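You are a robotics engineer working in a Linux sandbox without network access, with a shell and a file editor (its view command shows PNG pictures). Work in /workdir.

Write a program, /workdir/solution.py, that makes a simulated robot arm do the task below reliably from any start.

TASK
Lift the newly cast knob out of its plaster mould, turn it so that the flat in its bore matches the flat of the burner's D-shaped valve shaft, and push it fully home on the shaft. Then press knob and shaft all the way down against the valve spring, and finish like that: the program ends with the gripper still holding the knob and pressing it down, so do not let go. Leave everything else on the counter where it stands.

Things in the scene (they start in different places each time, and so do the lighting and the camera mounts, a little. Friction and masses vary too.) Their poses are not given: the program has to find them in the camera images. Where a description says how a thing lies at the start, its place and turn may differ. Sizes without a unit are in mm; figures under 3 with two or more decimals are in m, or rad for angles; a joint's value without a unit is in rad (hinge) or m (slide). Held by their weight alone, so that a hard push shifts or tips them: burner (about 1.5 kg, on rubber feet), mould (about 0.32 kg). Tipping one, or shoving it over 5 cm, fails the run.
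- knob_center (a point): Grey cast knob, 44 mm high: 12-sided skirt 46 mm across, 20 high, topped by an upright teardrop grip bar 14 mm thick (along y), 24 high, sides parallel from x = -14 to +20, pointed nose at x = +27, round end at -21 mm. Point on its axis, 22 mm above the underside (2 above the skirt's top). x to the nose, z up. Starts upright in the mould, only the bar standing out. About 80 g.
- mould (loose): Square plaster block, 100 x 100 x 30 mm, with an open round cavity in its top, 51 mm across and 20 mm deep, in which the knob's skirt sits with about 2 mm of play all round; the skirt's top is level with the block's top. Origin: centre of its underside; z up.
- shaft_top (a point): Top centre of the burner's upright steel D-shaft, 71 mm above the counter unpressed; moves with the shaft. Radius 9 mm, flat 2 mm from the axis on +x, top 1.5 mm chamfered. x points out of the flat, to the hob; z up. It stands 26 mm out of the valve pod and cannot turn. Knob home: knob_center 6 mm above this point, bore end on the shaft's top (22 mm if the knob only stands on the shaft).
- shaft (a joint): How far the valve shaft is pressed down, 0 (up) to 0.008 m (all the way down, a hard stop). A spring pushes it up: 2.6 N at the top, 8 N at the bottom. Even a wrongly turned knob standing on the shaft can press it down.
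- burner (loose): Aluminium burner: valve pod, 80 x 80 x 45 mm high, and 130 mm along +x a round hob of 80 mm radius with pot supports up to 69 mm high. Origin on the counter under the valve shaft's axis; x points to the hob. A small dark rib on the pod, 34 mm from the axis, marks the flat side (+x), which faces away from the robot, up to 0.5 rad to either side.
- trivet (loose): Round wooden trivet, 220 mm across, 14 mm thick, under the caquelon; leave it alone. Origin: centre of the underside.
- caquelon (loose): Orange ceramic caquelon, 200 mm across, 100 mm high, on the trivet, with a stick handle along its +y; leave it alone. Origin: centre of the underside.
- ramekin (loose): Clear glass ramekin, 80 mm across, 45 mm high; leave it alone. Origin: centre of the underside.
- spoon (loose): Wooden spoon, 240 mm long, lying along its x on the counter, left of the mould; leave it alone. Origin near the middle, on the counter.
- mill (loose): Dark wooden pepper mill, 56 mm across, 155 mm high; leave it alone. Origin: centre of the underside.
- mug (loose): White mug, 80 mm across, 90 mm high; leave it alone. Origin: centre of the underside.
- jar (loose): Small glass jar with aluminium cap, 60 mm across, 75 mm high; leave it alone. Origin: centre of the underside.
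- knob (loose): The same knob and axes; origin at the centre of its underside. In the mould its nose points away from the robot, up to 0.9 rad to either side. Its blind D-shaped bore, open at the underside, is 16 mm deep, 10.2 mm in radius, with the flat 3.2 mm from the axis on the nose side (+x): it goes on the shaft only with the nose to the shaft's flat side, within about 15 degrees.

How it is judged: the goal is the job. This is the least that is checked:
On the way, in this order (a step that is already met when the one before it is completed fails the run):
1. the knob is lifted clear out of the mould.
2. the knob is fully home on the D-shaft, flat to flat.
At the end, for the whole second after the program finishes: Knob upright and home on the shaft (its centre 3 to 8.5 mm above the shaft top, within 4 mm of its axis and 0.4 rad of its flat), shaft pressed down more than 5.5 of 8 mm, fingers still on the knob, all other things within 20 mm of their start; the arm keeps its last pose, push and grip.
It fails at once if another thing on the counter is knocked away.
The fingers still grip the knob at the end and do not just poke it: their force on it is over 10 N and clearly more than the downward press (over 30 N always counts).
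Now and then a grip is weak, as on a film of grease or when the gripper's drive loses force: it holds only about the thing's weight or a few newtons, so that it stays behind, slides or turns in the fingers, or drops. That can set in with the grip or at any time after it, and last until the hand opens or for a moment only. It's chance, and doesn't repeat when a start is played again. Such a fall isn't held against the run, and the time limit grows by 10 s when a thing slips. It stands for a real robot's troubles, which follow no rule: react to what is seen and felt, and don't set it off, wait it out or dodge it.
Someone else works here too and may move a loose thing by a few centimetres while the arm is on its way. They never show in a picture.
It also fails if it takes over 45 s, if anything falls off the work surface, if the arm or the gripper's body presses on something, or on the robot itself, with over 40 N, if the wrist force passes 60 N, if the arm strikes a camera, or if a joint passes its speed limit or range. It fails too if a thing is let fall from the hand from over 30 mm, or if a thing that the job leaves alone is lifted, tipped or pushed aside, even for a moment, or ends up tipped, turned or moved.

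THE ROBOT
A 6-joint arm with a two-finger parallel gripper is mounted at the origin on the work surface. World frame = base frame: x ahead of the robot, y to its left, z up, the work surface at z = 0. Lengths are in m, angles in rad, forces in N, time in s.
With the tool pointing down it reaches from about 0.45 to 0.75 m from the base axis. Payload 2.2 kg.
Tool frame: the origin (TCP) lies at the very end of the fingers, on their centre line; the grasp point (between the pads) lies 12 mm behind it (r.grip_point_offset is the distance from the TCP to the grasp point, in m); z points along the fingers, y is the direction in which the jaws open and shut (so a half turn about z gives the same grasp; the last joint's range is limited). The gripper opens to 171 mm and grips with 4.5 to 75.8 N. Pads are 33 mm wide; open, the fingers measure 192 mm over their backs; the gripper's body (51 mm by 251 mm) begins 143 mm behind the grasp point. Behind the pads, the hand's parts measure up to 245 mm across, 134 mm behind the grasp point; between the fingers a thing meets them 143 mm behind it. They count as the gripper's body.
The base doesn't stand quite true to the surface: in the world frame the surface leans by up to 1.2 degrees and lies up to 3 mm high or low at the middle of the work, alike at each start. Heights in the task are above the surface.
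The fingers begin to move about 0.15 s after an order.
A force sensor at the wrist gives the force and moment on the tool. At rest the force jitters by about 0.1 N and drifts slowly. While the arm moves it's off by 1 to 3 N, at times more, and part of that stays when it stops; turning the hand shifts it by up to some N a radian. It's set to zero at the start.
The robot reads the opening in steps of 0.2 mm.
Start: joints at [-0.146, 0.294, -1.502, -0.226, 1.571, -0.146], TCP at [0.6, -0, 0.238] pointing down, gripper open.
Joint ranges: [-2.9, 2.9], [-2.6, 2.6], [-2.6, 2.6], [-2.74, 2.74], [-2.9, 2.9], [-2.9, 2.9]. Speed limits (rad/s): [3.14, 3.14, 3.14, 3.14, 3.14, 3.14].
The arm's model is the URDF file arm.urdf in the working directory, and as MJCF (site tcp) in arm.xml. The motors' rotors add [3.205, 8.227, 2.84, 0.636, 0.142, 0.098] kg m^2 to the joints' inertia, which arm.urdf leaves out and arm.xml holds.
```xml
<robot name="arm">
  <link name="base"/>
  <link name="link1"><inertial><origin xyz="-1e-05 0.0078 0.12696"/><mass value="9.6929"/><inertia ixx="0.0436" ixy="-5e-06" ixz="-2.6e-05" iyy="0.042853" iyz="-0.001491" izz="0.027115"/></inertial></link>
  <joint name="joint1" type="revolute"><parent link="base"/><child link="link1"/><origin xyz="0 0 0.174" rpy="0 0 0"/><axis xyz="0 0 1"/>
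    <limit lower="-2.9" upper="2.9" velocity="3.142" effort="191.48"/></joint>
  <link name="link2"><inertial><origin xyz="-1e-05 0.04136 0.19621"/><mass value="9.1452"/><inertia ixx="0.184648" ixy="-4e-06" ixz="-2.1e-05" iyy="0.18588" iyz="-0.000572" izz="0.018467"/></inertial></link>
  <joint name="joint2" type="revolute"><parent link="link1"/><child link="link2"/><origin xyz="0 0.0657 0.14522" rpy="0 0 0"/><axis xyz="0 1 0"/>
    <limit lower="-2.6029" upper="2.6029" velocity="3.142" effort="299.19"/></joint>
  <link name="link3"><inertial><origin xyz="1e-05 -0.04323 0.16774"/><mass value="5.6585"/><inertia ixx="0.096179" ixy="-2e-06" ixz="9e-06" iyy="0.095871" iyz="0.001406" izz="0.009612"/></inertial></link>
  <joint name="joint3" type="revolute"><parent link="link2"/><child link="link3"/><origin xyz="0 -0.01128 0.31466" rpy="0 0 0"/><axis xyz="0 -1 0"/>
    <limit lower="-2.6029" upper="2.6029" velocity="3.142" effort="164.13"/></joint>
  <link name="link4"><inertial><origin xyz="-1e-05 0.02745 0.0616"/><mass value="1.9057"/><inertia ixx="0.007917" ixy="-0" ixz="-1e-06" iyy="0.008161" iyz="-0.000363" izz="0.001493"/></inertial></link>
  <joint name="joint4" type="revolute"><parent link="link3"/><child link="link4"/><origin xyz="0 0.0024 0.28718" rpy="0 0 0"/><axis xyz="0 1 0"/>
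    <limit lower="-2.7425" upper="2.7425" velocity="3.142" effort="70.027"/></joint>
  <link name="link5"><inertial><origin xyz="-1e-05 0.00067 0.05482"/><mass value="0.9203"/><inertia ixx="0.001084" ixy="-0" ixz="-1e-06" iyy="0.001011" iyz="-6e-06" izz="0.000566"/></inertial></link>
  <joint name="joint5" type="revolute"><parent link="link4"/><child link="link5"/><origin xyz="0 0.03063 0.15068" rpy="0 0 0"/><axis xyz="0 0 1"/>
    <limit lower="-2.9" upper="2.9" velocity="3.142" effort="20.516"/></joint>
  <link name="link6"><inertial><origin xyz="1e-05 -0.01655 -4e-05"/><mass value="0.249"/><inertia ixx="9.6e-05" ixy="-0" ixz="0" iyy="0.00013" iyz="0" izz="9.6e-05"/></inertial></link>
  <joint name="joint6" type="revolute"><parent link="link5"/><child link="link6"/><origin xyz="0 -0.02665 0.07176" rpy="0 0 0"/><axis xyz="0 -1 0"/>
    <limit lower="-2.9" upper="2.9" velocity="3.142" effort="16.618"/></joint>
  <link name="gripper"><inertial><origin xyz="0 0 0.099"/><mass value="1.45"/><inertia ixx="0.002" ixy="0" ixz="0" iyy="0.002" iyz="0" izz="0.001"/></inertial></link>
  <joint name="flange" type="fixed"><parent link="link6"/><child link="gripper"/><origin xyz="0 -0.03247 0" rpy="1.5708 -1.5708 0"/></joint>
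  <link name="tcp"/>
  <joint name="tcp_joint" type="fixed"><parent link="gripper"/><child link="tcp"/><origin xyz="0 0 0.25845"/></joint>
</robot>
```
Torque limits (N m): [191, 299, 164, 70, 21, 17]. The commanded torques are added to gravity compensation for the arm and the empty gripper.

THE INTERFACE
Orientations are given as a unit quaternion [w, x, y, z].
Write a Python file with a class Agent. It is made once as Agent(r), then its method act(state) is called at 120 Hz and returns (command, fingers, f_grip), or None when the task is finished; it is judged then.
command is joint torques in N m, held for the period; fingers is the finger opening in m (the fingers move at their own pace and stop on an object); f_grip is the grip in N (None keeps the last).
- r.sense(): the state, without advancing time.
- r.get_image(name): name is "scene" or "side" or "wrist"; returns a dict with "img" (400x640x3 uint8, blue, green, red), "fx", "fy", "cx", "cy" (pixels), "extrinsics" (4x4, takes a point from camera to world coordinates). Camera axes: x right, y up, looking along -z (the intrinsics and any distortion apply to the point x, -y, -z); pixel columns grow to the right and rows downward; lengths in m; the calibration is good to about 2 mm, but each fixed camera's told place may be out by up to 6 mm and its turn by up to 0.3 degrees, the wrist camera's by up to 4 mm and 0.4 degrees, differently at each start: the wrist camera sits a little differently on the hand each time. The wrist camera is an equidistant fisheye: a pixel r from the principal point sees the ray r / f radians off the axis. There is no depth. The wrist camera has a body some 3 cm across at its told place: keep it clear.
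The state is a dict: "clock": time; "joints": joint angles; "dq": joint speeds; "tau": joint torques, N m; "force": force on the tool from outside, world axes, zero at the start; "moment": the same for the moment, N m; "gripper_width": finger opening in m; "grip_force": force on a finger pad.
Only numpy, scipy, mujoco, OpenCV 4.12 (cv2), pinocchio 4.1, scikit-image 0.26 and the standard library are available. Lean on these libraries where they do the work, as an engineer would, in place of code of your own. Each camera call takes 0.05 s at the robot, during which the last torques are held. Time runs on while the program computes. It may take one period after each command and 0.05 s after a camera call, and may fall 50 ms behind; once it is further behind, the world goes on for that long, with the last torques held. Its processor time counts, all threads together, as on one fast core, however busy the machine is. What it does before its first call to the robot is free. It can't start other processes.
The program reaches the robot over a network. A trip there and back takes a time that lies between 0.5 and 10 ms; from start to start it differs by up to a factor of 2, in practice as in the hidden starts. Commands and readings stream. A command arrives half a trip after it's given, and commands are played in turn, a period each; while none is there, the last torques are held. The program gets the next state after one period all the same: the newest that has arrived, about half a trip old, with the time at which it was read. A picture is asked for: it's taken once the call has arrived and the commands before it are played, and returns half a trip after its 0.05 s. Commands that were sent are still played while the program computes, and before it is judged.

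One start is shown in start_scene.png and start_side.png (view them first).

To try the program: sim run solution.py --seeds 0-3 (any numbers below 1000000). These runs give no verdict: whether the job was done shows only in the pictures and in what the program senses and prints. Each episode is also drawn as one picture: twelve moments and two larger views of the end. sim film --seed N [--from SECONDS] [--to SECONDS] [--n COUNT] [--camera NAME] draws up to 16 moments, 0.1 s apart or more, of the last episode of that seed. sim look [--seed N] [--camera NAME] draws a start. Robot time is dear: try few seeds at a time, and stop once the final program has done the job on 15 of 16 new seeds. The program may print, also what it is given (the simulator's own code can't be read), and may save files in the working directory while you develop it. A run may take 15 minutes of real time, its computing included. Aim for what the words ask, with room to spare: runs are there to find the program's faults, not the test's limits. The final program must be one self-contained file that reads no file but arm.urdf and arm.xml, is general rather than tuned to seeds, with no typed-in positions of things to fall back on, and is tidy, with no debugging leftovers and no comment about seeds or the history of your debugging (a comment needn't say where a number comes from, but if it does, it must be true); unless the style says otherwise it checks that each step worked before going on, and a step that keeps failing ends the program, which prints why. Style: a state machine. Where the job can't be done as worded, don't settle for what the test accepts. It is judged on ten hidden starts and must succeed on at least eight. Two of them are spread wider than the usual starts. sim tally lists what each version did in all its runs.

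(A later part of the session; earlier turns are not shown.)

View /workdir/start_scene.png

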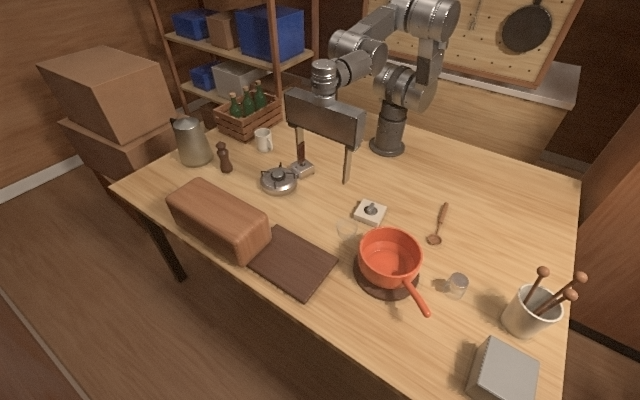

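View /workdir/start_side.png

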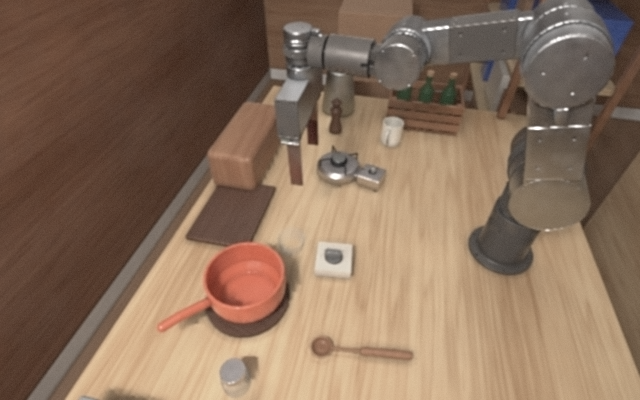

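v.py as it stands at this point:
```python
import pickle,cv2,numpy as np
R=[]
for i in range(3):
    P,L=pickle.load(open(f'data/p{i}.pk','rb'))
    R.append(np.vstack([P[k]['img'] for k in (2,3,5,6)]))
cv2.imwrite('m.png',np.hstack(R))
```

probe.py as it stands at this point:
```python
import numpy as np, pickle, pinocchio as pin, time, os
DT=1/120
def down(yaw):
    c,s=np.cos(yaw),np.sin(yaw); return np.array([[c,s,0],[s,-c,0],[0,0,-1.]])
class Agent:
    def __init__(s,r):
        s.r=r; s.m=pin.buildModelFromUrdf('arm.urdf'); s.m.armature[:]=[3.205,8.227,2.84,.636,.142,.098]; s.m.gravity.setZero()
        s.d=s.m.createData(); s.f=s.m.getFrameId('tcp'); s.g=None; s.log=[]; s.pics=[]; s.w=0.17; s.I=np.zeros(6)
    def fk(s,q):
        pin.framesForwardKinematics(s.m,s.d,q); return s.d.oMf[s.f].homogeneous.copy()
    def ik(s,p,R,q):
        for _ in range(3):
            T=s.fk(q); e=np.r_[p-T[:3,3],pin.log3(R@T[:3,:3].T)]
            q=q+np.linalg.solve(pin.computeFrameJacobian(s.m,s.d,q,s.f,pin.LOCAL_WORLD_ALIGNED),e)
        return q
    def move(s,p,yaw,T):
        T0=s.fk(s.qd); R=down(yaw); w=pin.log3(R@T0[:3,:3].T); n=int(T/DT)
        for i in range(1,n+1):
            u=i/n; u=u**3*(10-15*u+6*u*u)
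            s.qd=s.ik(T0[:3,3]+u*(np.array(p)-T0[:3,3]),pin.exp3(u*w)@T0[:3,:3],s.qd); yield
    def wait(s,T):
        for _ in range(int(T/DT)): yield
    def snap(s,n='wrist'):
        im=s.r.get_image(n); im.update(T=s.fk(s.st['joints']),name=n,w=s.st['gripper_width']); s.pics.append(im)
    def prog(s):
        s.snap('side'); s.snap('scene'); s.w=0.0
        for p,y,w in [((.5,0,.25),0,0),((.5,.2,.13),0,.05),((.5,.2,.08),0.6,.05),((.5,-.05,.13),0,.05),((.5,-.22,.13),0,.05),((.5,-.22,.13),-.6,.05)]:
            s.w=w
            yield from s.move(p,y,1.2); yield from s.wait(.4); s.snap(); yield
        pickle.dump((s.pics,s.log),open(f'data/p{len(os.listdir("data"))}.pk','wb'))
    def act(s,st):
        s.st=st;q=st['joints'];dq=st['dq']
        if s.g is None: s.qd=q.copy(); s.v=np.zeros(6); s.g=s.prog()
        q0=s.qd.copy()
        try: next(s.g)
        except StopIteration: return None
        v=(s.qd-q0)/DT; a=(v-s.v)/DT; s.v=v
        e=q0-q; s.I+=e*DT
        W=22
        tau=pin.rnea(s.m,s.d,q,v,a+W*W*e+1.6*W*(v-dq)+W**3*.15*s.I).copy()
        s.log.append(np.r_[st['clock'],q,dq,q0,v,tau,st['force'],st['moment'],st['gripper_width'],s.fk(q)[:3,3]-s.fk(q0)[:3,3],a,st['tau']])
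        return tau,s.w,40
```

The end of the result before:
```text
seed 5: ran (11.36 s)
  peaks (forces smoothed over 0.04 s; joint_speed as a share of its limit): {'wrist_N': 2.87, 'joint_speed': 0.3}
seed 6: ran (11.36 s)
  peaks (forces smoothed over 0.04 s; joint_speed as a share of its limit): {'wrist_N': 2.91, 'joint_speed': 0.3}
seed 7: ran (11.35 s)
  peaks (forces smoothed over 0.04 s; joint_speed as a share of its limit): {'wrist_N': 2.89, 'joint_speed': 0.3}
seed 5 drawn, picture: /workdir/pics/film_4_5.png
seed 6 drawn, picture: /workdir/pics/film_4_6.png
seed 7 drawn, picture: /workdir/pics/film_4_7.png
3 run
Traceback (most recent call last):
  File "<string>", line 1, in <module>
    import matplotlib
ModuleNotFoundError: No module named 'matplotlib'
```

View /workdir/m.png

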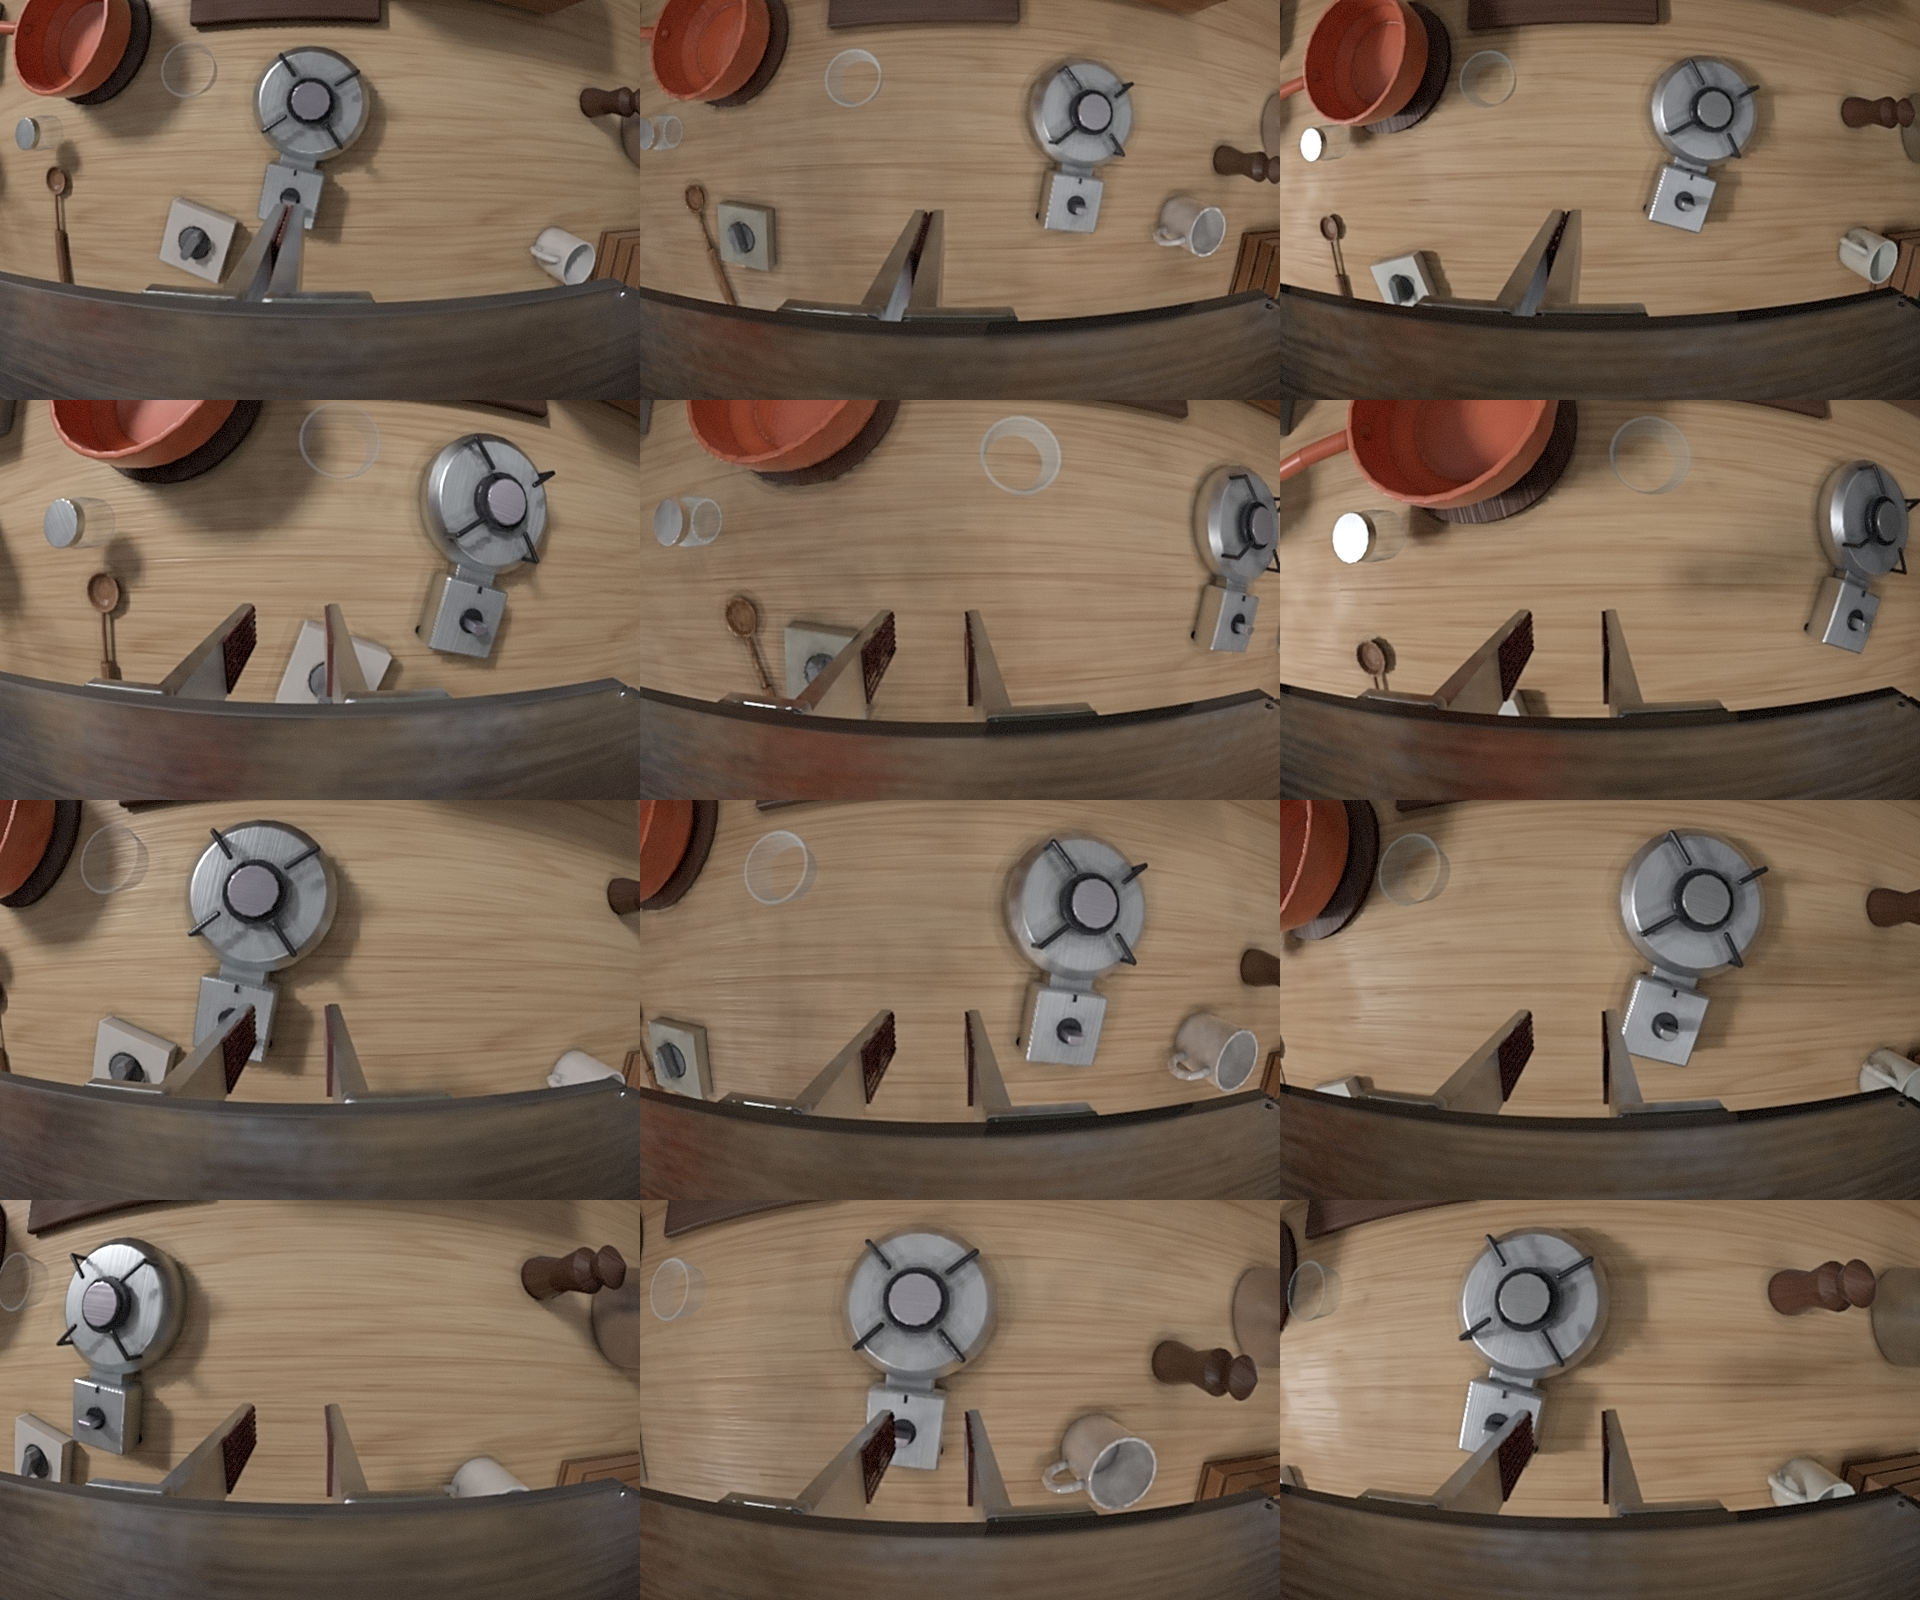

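```bash
cd /workdir; cat > v.py <<'E'
import pickle,cv2,numpy as np
np.set_printoptions(precision=3,suppress=True,linewidth=170)
from probe import *
def proj(im,P):
    E=im['extrinsics']; c=(P-E[:3,3])@E[:3,:3]; x,y,z=c[...,0],-c[...,1],-c[...,2]
    if im['name']=='wrist': r=np.hypot(x,y)+1e-12; k=np.arctan2(r,z)/r
    else: k=1/z
    return np.stack([im['cx']+im['fx']*k*x,im['cy']+im['fy']*k*y],-1).astype('f4')
def rect(im,x0,x1,y0,y1,z,s):
    X,Y=np.meshgrid(np.arange(x1,x0,-s),np.arange(y1,y0,-s),indexing='ij')
    return cv2.remap(im['img'],proj(im,np.stack([X,Y,X*0+z],-1)),None,cv2.INTER_CUBIC)
if __name__=='__main__':
  R=[]
  for i in range(3):
    P,L=pickle.load(open(f'data/p{i}.pk','rb')); L=np.array(L)
    R.append(np.hstack([rect(P[k],.25,.8,-.45,.45,.04,.0015) for k in (0,1,2)]))
    q,dq,qd,v,tau=[L[:,1+6*k:7+6*k] for k in range(5)]
    print('maxerr',abs(L[:,38:41]).max(0)*1e3)
    for k in range(190,len(L),193): print(L[k,38:41]*1e3,(q-qd)[k]*1e3,tau[k],L[k,31:34])
    a=Agent.__new__(Agent); Agent.__init__(a,None)
    res=np.array([tau[k]-pin.rnea(a.m,a.d,q[k],v[k],L[k,41:47]) for k in range(len(L))])
    for j in range(6):
        m=abs(dq[:,j])>.02
        if m.sum()>10: print(j,np.linalg.lstsq(np.c_[np.sign(dq[m,j]),dq[m,j],np.ones(m.sum())],res[m,j],rcond=None)[0])
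    for p in P[2:]: print((np.linalg.inv(p['T'])@p['extrinsics'])[:3].ravel(),p['fx'])
  cv2.imwrite('m.png',np.vstack(R))
  for x in (.45,.4,.36,.32):
    for z in (.04,.25):
      q=L[0,1:7]
      for u in np.linspace(0,1,20): q=a.ik(np.array([.6+u*(x-.6),0,.238+u*(z-.238)]),down(0),q)
      print(x,z,q)
  print(L[:290:6,[0,37,38,39,40,31,32,33]]*[1,1e3,1e3,1e3,1e3,1,1,1])
E
python3 v.py
```

View /workdir/m.png

```text
maxerr [1.195 0.751 0.876]
[-0.058  0.007 -0.04 ] [-0.062 -0.245 -0.444 -0.281  0.085 -0.039] [-1.388 -2.423 -1.364  0.883 -0.1   -0.162] [ 0.179 -0.457  0.135]
[ 0.021  0.245 -0.058] [ 0.391  0.275 -0.229 -0.859  0.085  0.643] [ 0.757  2.73   2.103 -0.5   -0.06   0.132] [ 0.005 -0.438  0.103]
[-0.01   0.027 -0.058] [ 0.01   0.142 -0.104 -0.27   0.074 -0.996] [-1.452  2.886 -1.998 -0.763 -0.157 -0.115] [ 0.255 -0.449  0.425]
[-0.105 -0.46   0.05 ] [-0.555 -0.204 -0.066  0.095 -0.619  0.1  ] [-0.47  -2.566  2.283  0.813  0.147  0.149] [ 0.585 -0.122  0.183]
[ 0.018 -0.134  0.022] [-0.363  0.105  0.236  0.125  0.294 -0.464] [-0.967  3.178  1.638  0.821  0.148 -0.136] [ 0.322 -0.09   0.229]
[0.116 0.02  0.049] [-0.012  0.101  0.279  0.102  0.273  0.964] [ 1.639  1.415 -0.415  0.763  0.088  0.112] [ 0.502 -0.123  0.303]
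0 [1.835 0.602 0.044]
1 [ 4.377  0.006 -0.135]
2 [2.325 0.696 0.028]
3 [ 0.894  0.255 -0.01 ]
5 [0.174 0.086 0.001]
[ 0.     0.979  0.203  0.073  1.    -0.     0.001  0.021  0.001  0.203 -0.979 -0.239] 340.4646437351652
[ 0.     0.979  0.203  0.073  1.    -0.     0.001  0.021  0.001  0.203 -0.979 -0.239] 340.4646437351652
[ 0.     0.979  0.203  0.073  1.    -0.     0.001  0.021  0.001  0.203 -0.979 -0.239] 340.4646437351652
[ 0.     0.979  0.203  0.073  1.    -0.     0.001  0.021  0.001  0.203 -0.979 -0.239] 340.4646437351652
[ 0.     0.979  0.203  0.073  1.    -0.     0.001  0.021  0.001  0.203 -0.979 -0.239] 340.4646437351652
[ 0.     0.979  0.203  0.073  1.    -0.     0.001  0.021  0.001  0.203 -0.979 -0.239] 340.4646437351652
maxerr [1.196 0.771 0.904]
[-0.054  0.011 -0.031] [-0.044 -0.248 -0.426 -0.274  0.072 -0.053] [-1.765 -2.703 -1.505  0.867 -0.098 -0.155] [-0.128 -0.061  0.499]
[ 0.013  0.258 -0.064] [ 0.429  0.29  -0.21  -0.832  0.067  0.651] [ 0.503  2.418  2.399 -0.538 -0.076  0.131] [0.165 0.206 0.353]
[-0.001  0.023 -0.046] [-0.002  0.122 -0.099 -0.269  0.076 -0.966] [-1.653  3.588 -1.812 -0.731 -0.175 -0.11 ] [-0.537 -0.14   0.393]
[-0.104 -0.486  0.054] [-0.581 -0.197 -0.041  0.114 -0.658  0.132] [-0.37  -2.49   2.012  0.867  0.185  0.157] [-0.332  0.083  0.115]
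[ 0.057 -0.105  0.033] [-0.343  0.12   0.272  0.111  0.403 -0.456] [-0.9    3.707  1.826  0.834  0.141 -0.137] [-0.193  0.134  0.598]
[0.123 0.054 0.025] [-0.022  0.129  0.261  0.102  0.392  0.965] [ 1.795  0.554 -0.728  0.746  0.032  0.117] [ 0.21  -0.167  0.449]
0 [1.843 0.587 0.047]
1 [ 4.376  0.008 -0.135]
2 [2.322 0.702 0.026]
3 [ 0.894  0.256 -0.009]
5 [0.174 0.086 0.001]
[ 0.     0.979  0.203  0.073  1.    -0.     0.001  0.021  0.001  0.203 -0.979 -0.239] 340.4646437351652
[ 0.     0.979  0.203  0.073  1.    -0.     0.001  0.021  0.001  0.203 -0.979 -0.239] 340.4646437351652
[ 0.     0.979  0.203  0.073  1.    -0.     0.001  0.021  0.001  0.203 -0.979 -0.239] 340.4646437351652
[ 0.     0.979  0.203  0.073  1.    -0.     0.001  0.021  0.001  0.203 -0.979 -0.239] 340.4646437351652
[ 0.     0.979  0.203  0.073  1.    -0.     0.001  0.021  0.001  0.203 -0.979 -0.239] 340.4646437351652
[ 0.     0.979  0.203  0.073  1.    -0.     0.001  0.021  0.001  0.203 -0.979 -0.239] 340.4646437351652
maxerr [1.187 0.781 0.883]
[-0.043  0.017 -0.023] [-0.028 -0.243 -0.416 -0.298  0.073 -0.029] [-1.623 -3.574 -1.429  0.835 -0.1   -0.161] [-0.041 -0.018  0.307]
[ 0.01   0.253 -0.071] [ 0.413  0.297 -0.223 -0.841  0.081  0.636] [ 0.958  3.201  2.054 -0.532 -0.055  0.132] [ 0.225 -0.103 -0.081]
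[ 0.027  0.026 -0.023] [ 0.003  0.117 -0.061 -0.291  0.058 -0.998] [-1.616  3.495 -1.844 -0.794 -0.155 -0.108] [-0.161  0.161  0.881]
[-0.09  -0.486  0.059] [-0.571 -0.178 -0.022  0.084 -0.661  0.07 ] [-0.462 -2.618  2.165  0.908  0.186  0.165] [0.245 0.082 0.691]
[ 0.051 -0.11   0.027] [-0.363  0.121  0.245  0.083  0.414 -0.475] [-0.839  3.355  1.845  0.843  0.129 -0.131] [-0.233 -0.294  0.011]
[0.123 0.06  0.021] [-0.015  0.134  0.252  0.092  0.397  1.031] [ 1.61   0.782 -0.666  0.829  0.007  0.109] [-0.15   0.054  0.508]
0 [1.837 0.598 0.045]
1 [ 4.383 -0.009 -0.134]
2 [2.322 0.702 0.025]
3 [ 0.895  0.256 -0.009]
5 [0.174 0.086 0.001]
[ 0.     0.979  0.203  0.073  1.    -0.     0.001  0.021  0.001  0.203 -0.979 -0.239] 340.4646437351652
[ 0.     0.979  0.203  0.073  1.    -0.     0.001  0.021  0.001  0.203 -0.979 -0.239] 340.4646437351652
[ 0.     0.979  0.203  0.073  1.    -0.     0.001  0.021  0.001  0.203 -0.979 -0.239] 340.4646437351652
[ 0.     0.979  0.203  0.073  1.    -0.     0.001  0.021  0.001  0.203 -0.979 -0.239] 340.4646437351652
[ 0.     0.979  0.203  0.073  1.    -0.     0.001  0.021  0.001  0.203 -0.979 -0.239] 340.4646437351652
[ 0.     0.979  0.203  0.073  1.    -0.     0.001  0.021  0.001  0.203 -0.979 -0.239] 340.4646437351652
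0.45 0.04 [-0.196  0.318 -2.39  -1.137  1.571 -0.196]
0.45 0.25 [-0.196 -0.198 -1.98  -0.211  1.571 -0.196]
0.4 0.04 [-0.22   0.216 -2.568 -1.213  1.571 -0.22 ]
0.4 0.25 [-0.22  -0.377 -2.102 -0.155  1.571 -0.22 ]
0.36 0.04 [-0.245  0.127 -2.707 -1.264  1.571 -0.245]
0.36 0.25 [-0.245 -0.532 -2.182 -0.08   1.571 -0.245]
0.32 0.04 [-0.277  0.022 -2.843 -1.294  1.571 -0.277]
0.32 0.25 [-0.277 -0.696 -2.243  0.024  1.571 -0.277]
[[  0.    171.488   0.      0.      0.      0.      0.      0.   ]
 [  0.15  171.488   0.147  -0.016   0.124   0.152   0.056   0.095]
 [  0.2   171.488   0.192   0.006  -0.033   0.623  -0.207   0.2  ]
 [  0.25  171.488   0.002   0.134  -0.144   0.669  -0.249   0.168]
 [  0.3   168.692  -0.239   0.409  -0.156   0.778  -0.414   0.402]
 [  0.35  163.566  -0.319   0.479  -0.106   1.029   0.44   -0.153]
 [  0.4   157.741  -0.336   0.347  -0.095   0.864  -0.117  -0.14 ]
 [  0.45  151.45   -0.308   0.284  -0.066   0.767  -0.357   0.214]
 [  0.5   145.159  -0.213   0.29    0.02    0.353   0.036   0.52 ]
 [  0.55  138.868  -0.117   0.24    0.105   0.256  -0.244   0.149]
 [  0.6   132.577  -0.098   0.209   0.056  -0.179  -0.212  -0.483]
 [  0.65  126.053  -0.059   0.199   0.046  -0.199  -0.376  -0.511]
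 [  0.7   119.762   0.017   0.2     0.086  -0.812  -0.014   0.172]
 [  0.75  113.471   0.076   0.136   0.113  -0.301  -0.664   0.452]
 [  0.8   107.18    0.09    0.109   0.073  -0.541  -0.269  -0.992]
 [  0.85  100.656   0.247   0.122   0.118  -0.642   0.082   0.158]
 [  0.9    94.365   0.582   0.039   0.276  -0.568  -0.01    0.119]
 [  0.95   88.074   0.941  -0.066   0.461  -0.666  -0.07    0.913]
 [  1.     81.783   1.126  -0.085   0.553  -0.444  -0.274   0.649]
 [  1.05   75.259   1.054  -0.098   0.484  -0.097  -0.339   0.329]
 [  1.1    68.968   0.889  -0.089   0.354  -0.294   0.063   0.157]
 [  1.15   62.677   0.709  -0.071   0.244  -0.21    0.42    0.037]
 [  1.2    56.386   0.528  -0.049   0.118  -0.325  -0.112   0.223]
 [  1.25   49.862   0.397  -0.051   0.06   -0.288  -0.076   0.061]
 [  1.3    43.571   0.297  -0.027   0.042  -0.069   0.004   0.421]
 [  1.35   37.28    0.176  -0.018   0.026  -0.232  -0.078   0.439]
 [  1.4    30.989   0.085   0.025   0.04   -0.069  -0.047   0.396]
 [  1.45   24.465   0.054   0.009   0.055   0.097   0.055   0.593]
 [  1.5    18.174   0.001   0.012   0.001  -0.147   0.015   0.434]
 [  1.55   11.883  -0.013   0.018  -0.008  -0.189  -0.019   0.564]
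 [  1.6     5.592  -0.032   0.008  -0.017  -0.218  -0.14    0.438]
 [  1.65    1.864  -0.047   0.016  -0.016  -0.363   0.079   0.369]
 [  1.7     0.699  -0.059   0.025  -0.038  -0.12   -0.201   0.416]
 [  1.8     0.466  -0.048  -0.054   0.023  -0.224  -0.17    0.606]
 [  1.85    0.466  -0.245  -0.606   0.185  -0.231  -1.48    1.079]
 [  1.9     0.466  -0.785  -0.722   0.086   0.528  -1.147   0.73 ]
 [  1.95    2.563  -1.123  -0.457  -0.192   0.77   -0.663   0.088]
 [  2.      7.456  -1.162  -0.363  -0.353   1.335  -1.527   0.724]
 [  2.05   13.281  -1.012  -0.256  -0.34    0.967  -1.353   1.129]
 [  2.1    19.339  -0.811  -0.199  -0.26   -0.289  -1.513   0.744]
 [  2.15   25.63   -0.657  -0.142  -0.244   0.584  -1.144  -0.749]
 [  2.2    31.921  -0.575  -0.166  -0.291  -0.713  -1.194  -0.3  ]
 [  2.25   38.445  -0.415  -0.178  -0.187  -1.431  -0.48    0.788]
 [  2.3    44.736  -0.283  -0.168  -0.109   0.02   -0.293   0.08 ]
 [  2.35   48.231  -0.24   -0.161  -0.133  -0.387   0.475   0.097]
 [  2.4    49.396  -0.195  -0.167  -0.104  -0.017   0.963   0.388]
 [  2.45   49.862  -0.119  -0.195  -0.021   0.961   0.944   0.524]
 [  2.5    49.862  -0.119  -0.191  -0.026   1.307   0.964  -0.523]
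 [  2.55   49.862  -0.131  -0.193  -0.011  -0.467   0.712  -0.138]]
```

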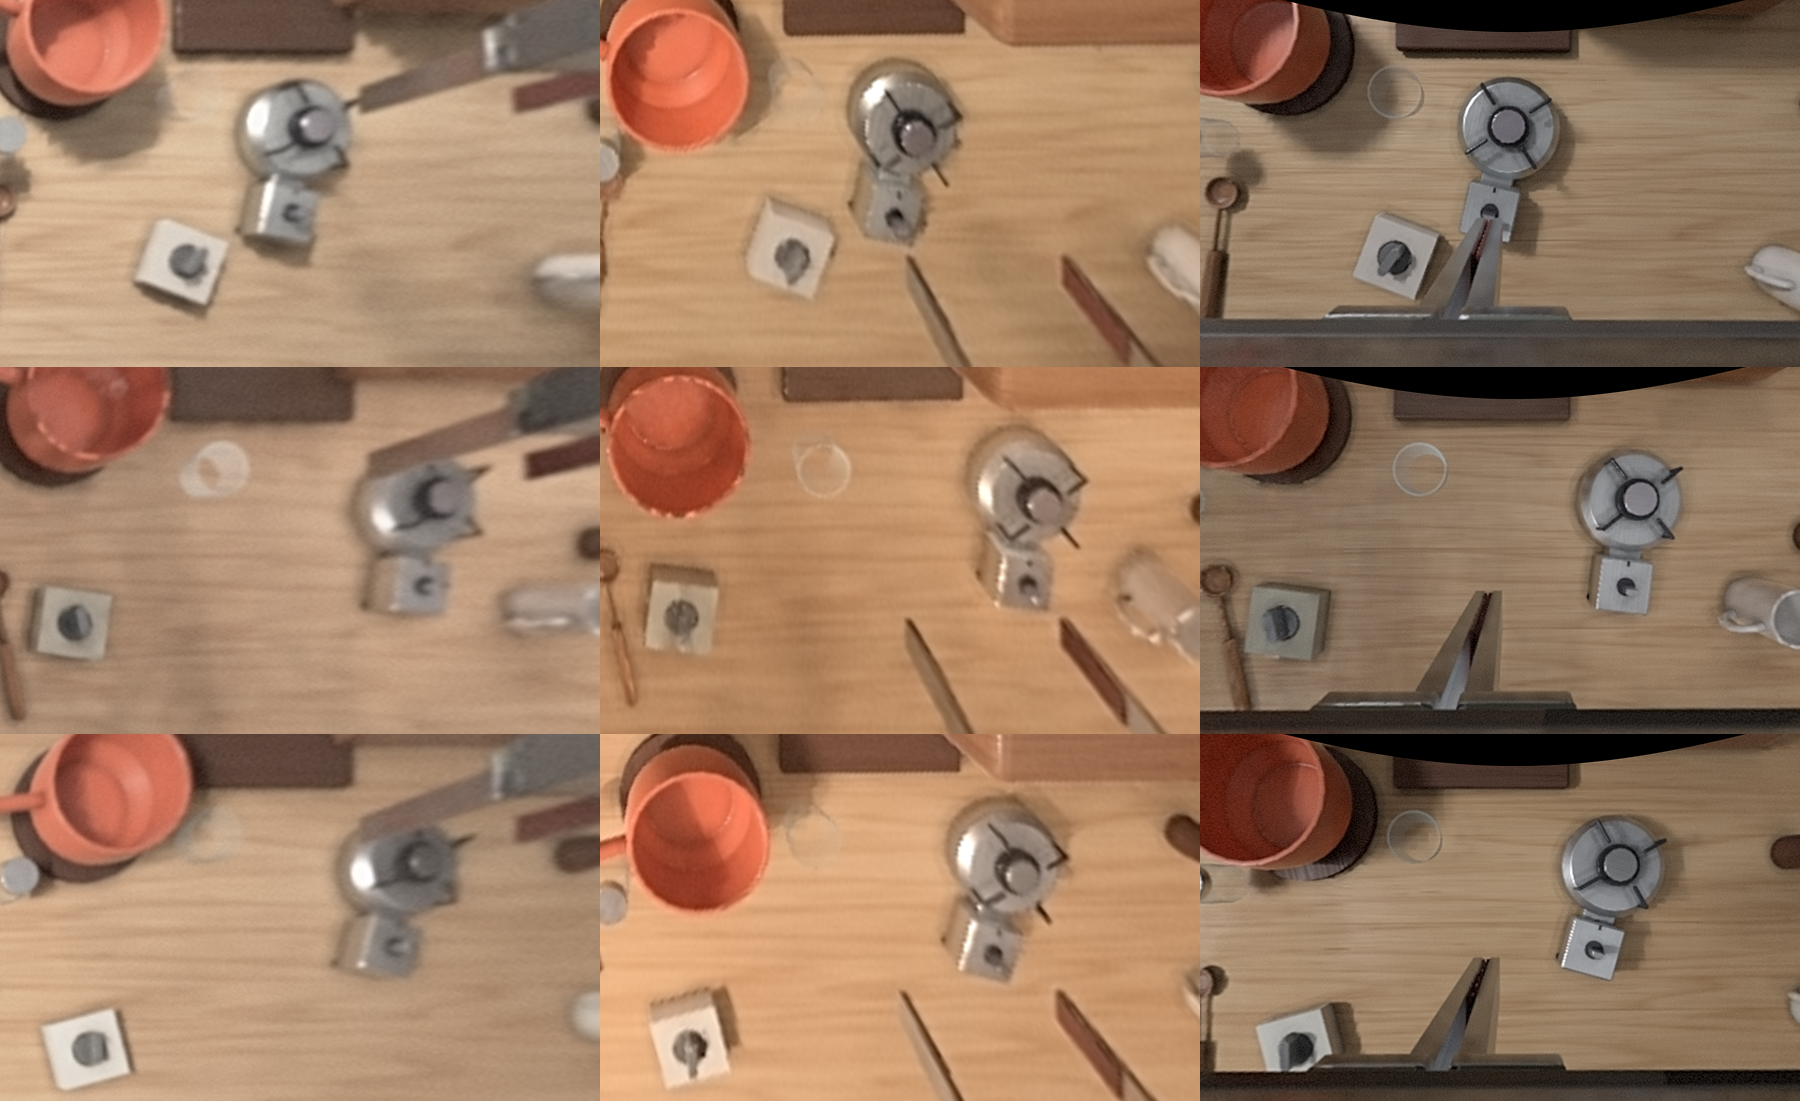

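```bash
cd /workdir; cat > coarse.py <<'E'
import numpy as np, cv2
from v import proj
CELL=0.004
GX=np.arange(0.15,0.90,CELL); GY=np.arange(-0.6,0.6,CELL)
def plan(im,z):
    X,Y=np.meshgrid(GX,GY,indexing='ij')
    uv=proj(im,np.stack([X,Y,X*0+z],-1))
    I=np.log(cv2.remap(im['img'],uv,None,cv2.INTER_LINEAR,borderMode=cv2.BORDER_REPLICATE).astype('f4')+8)
    blue=I[...,0]-I[...,2]
    return I.mean(-1),np.clip((blue-np.median(blue[40:130:3,60:240:3]))/0.2,0,1)
def mean_over(I,r0,r1):
    n=int(r1/CELL); a=np.arange(-n,n+1)*CELL; r=np.hypot(*np.meshgrid(a,a)); k=((r>=r0)&(r<=r1)).astype('f4')
    return cv2.filter2D(I,-1,k/k.sum())
def find(ims):
    sm=0; sb=0; yaws=np.arange(-1.6,1.3,.15)
    greys=[]
    for im in ims:
        L,G=plan(im,.03)
        sm=sm+np.clip(mean_over(L,.034,.046)-mean_over(L,0,.02),0,.6)*np.clip(mean_over(G,0,.046)-mean_over(G,.075,.09),0,1)
        greys.append(G)
    G=np.minimum(*greys[:2])
    i,j=np.unravel_index(sm.argmax(),sm.shape); m=(GX[i],GY[j],sm.max()); s2=sm.copy(); s2[max(i-12,0):i+12,max(j-12,0):j+12]=0
    hob=mean_over(G,0.03,.07)-mean_over(G,.09,.105)
    i,j=np.unravel_index(hob.argmax(),hob.shape); h=np.array([GX[i],GY[j]]);h2=hob.copy(); h2[max(i-25,0):i+25,max(j-25,0):j+25]=0
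    pod=mean_over(G,0,.04)
    ya=np.arctan2(h[1],h[0])+np.arange(-1,1,.03); P=h-.13*np.c_[np.cos(ya),np.sin(ya)]
    v=pod[np.round((P[:,0]-GX[0])/CELL).astype(int),np.round((P[:,1]-GY[0])/CELL).astype(int)]
    k=np.argmax(np.convolve(v,np.ones(7),'same'))
    return np.r_[m,s2.max()],np.r_[P[k],ya[k],hob.max(),h2.max(),v[k]],G
if __name__=='__main__':
    import pickle,time
    np.set_printoptions(precision=3,suppress=True)
    for i in range(3):
        P,L=pickle.load(open(f'data/p{i}.pk','rb')); t=time.time(); print(find(P[:2])[:2],time.time()-t)
E
python3 coarse.py
python3 - <<'E'
s=open('probe.py').read()
a=s.index("        s.snap('side')"); b=s.index("        pickle.dump")
s=s[:a]+'''        s.snap('side'); s.snap('scene'); s.w=0.1
        m,b,_=find(s.pics[:2]); print(m,b); yield
        ym=np.arctan2(m[1],m[0])
        for o,back,z,y in [(b,.04,.14,b[2]),(b,0,.11,b[2]),(b,.02,.11,b[2]+1.2),(b,.02,.11,b[2]-1.2),(m,.03,.13,ym),(m,0,.08,ym),(m,0,.08,ym+1.2),(m,0,.08,ym-1.2)]:
            yield from s.move((o[0]-back*np.cos(y),o[1]-back*np.sin(y),z),y,1.4); yield from s.wait(.3); s.snap(); yield
'''+s[b:]
v=open('v.py').read(); c=open('coarse.py').read()
open('probe2.py','w').write('import cv2\n'+s+v[v.index('def proj'):v.index('def rect')]+c[c.index('CELL='):c.index('if __name')])
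E
sim run probe2.py --seeds 6-8
python3 - <<'E'
import pickle,cv2,numpy as np
R=[]
for i in range(3,6):
    P,L=pickle.load(open(f'data/p{i}.pk','rb'))
    R.append(np.vstack([cv2.resize(P[k]['img'][130:330,150:450],None,fx=2,fy=2,interpolation=cv2.INTER_CUBIC) for k in (2,3,6,7)]))
cv2.imwrite('m.png',np.hstack(R))
E
```

View /workdir/m.png

```text
(array([0.406, 0.16 , 0.917, 0.321]), array([ 0.477,  0.007, -0.15 ,  0.788,  0.688,  0.978])) 0.043988943099975586
(array([0.414, 0.332, 1.029, 0.379]), array([ 0.464, -0.192, -0.029,  0.742,  0.548,  0.943])) 0.03344559669494629
(array([0.326, 0.312, 1.008, 0.349]), array([ 0.47 , -0.14 , -0.188,  0.764,  0.665,  0.928])) 0.02958512306213379
seed 6: ran (15.48 s)
  peaks (forces smoothed over 0.04 s; joint_speed as a share of its limit): {'wrist_N': 2.46, 'joint_speed': 1.05}
  printed:
    [0.414      0.332      1.02860963 0.37948027] [ 0.4640536  -0.19226728 -0.0287172   0.74193722  0.54841781  0.94316459]
seed 7: ran (15.48 s)
  peaks (forces smoothed over 0.04 s; joint_speed as a share of its limit): {'wrist_N': 2.23, 'joint_speed': 1.05}
  printed:
    [0.326      0.312      1.00756824 0.34942484] [ 0.47028251 -0.13974631 -0.18766648  0.7642535   0.66538411  0.92754668]
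seed 8: ran (15.48 s)
  peaks (forces smoothed over 0.04 s; joint_speed as a share of its limit): {'wrist_N': 2.22, 'joint_speed': 1.05}; upsets: ['burner was moved 16 mm at 0.8 s']
  printed:
    [0.462      0.168      0.63676602 0.33786201] [ 0.46271038 -0.05722706  0.32270303  0.81064785  0.64283228  0.95739758]
seed 6 drawn, picture: /workdir/pics/film_7_6.png
seed 7 drawn, picture: /workdir/pics/film_7_7.png
seed 8 drawn, picture: /workdir/pics/film_7_8.png
3 run
```

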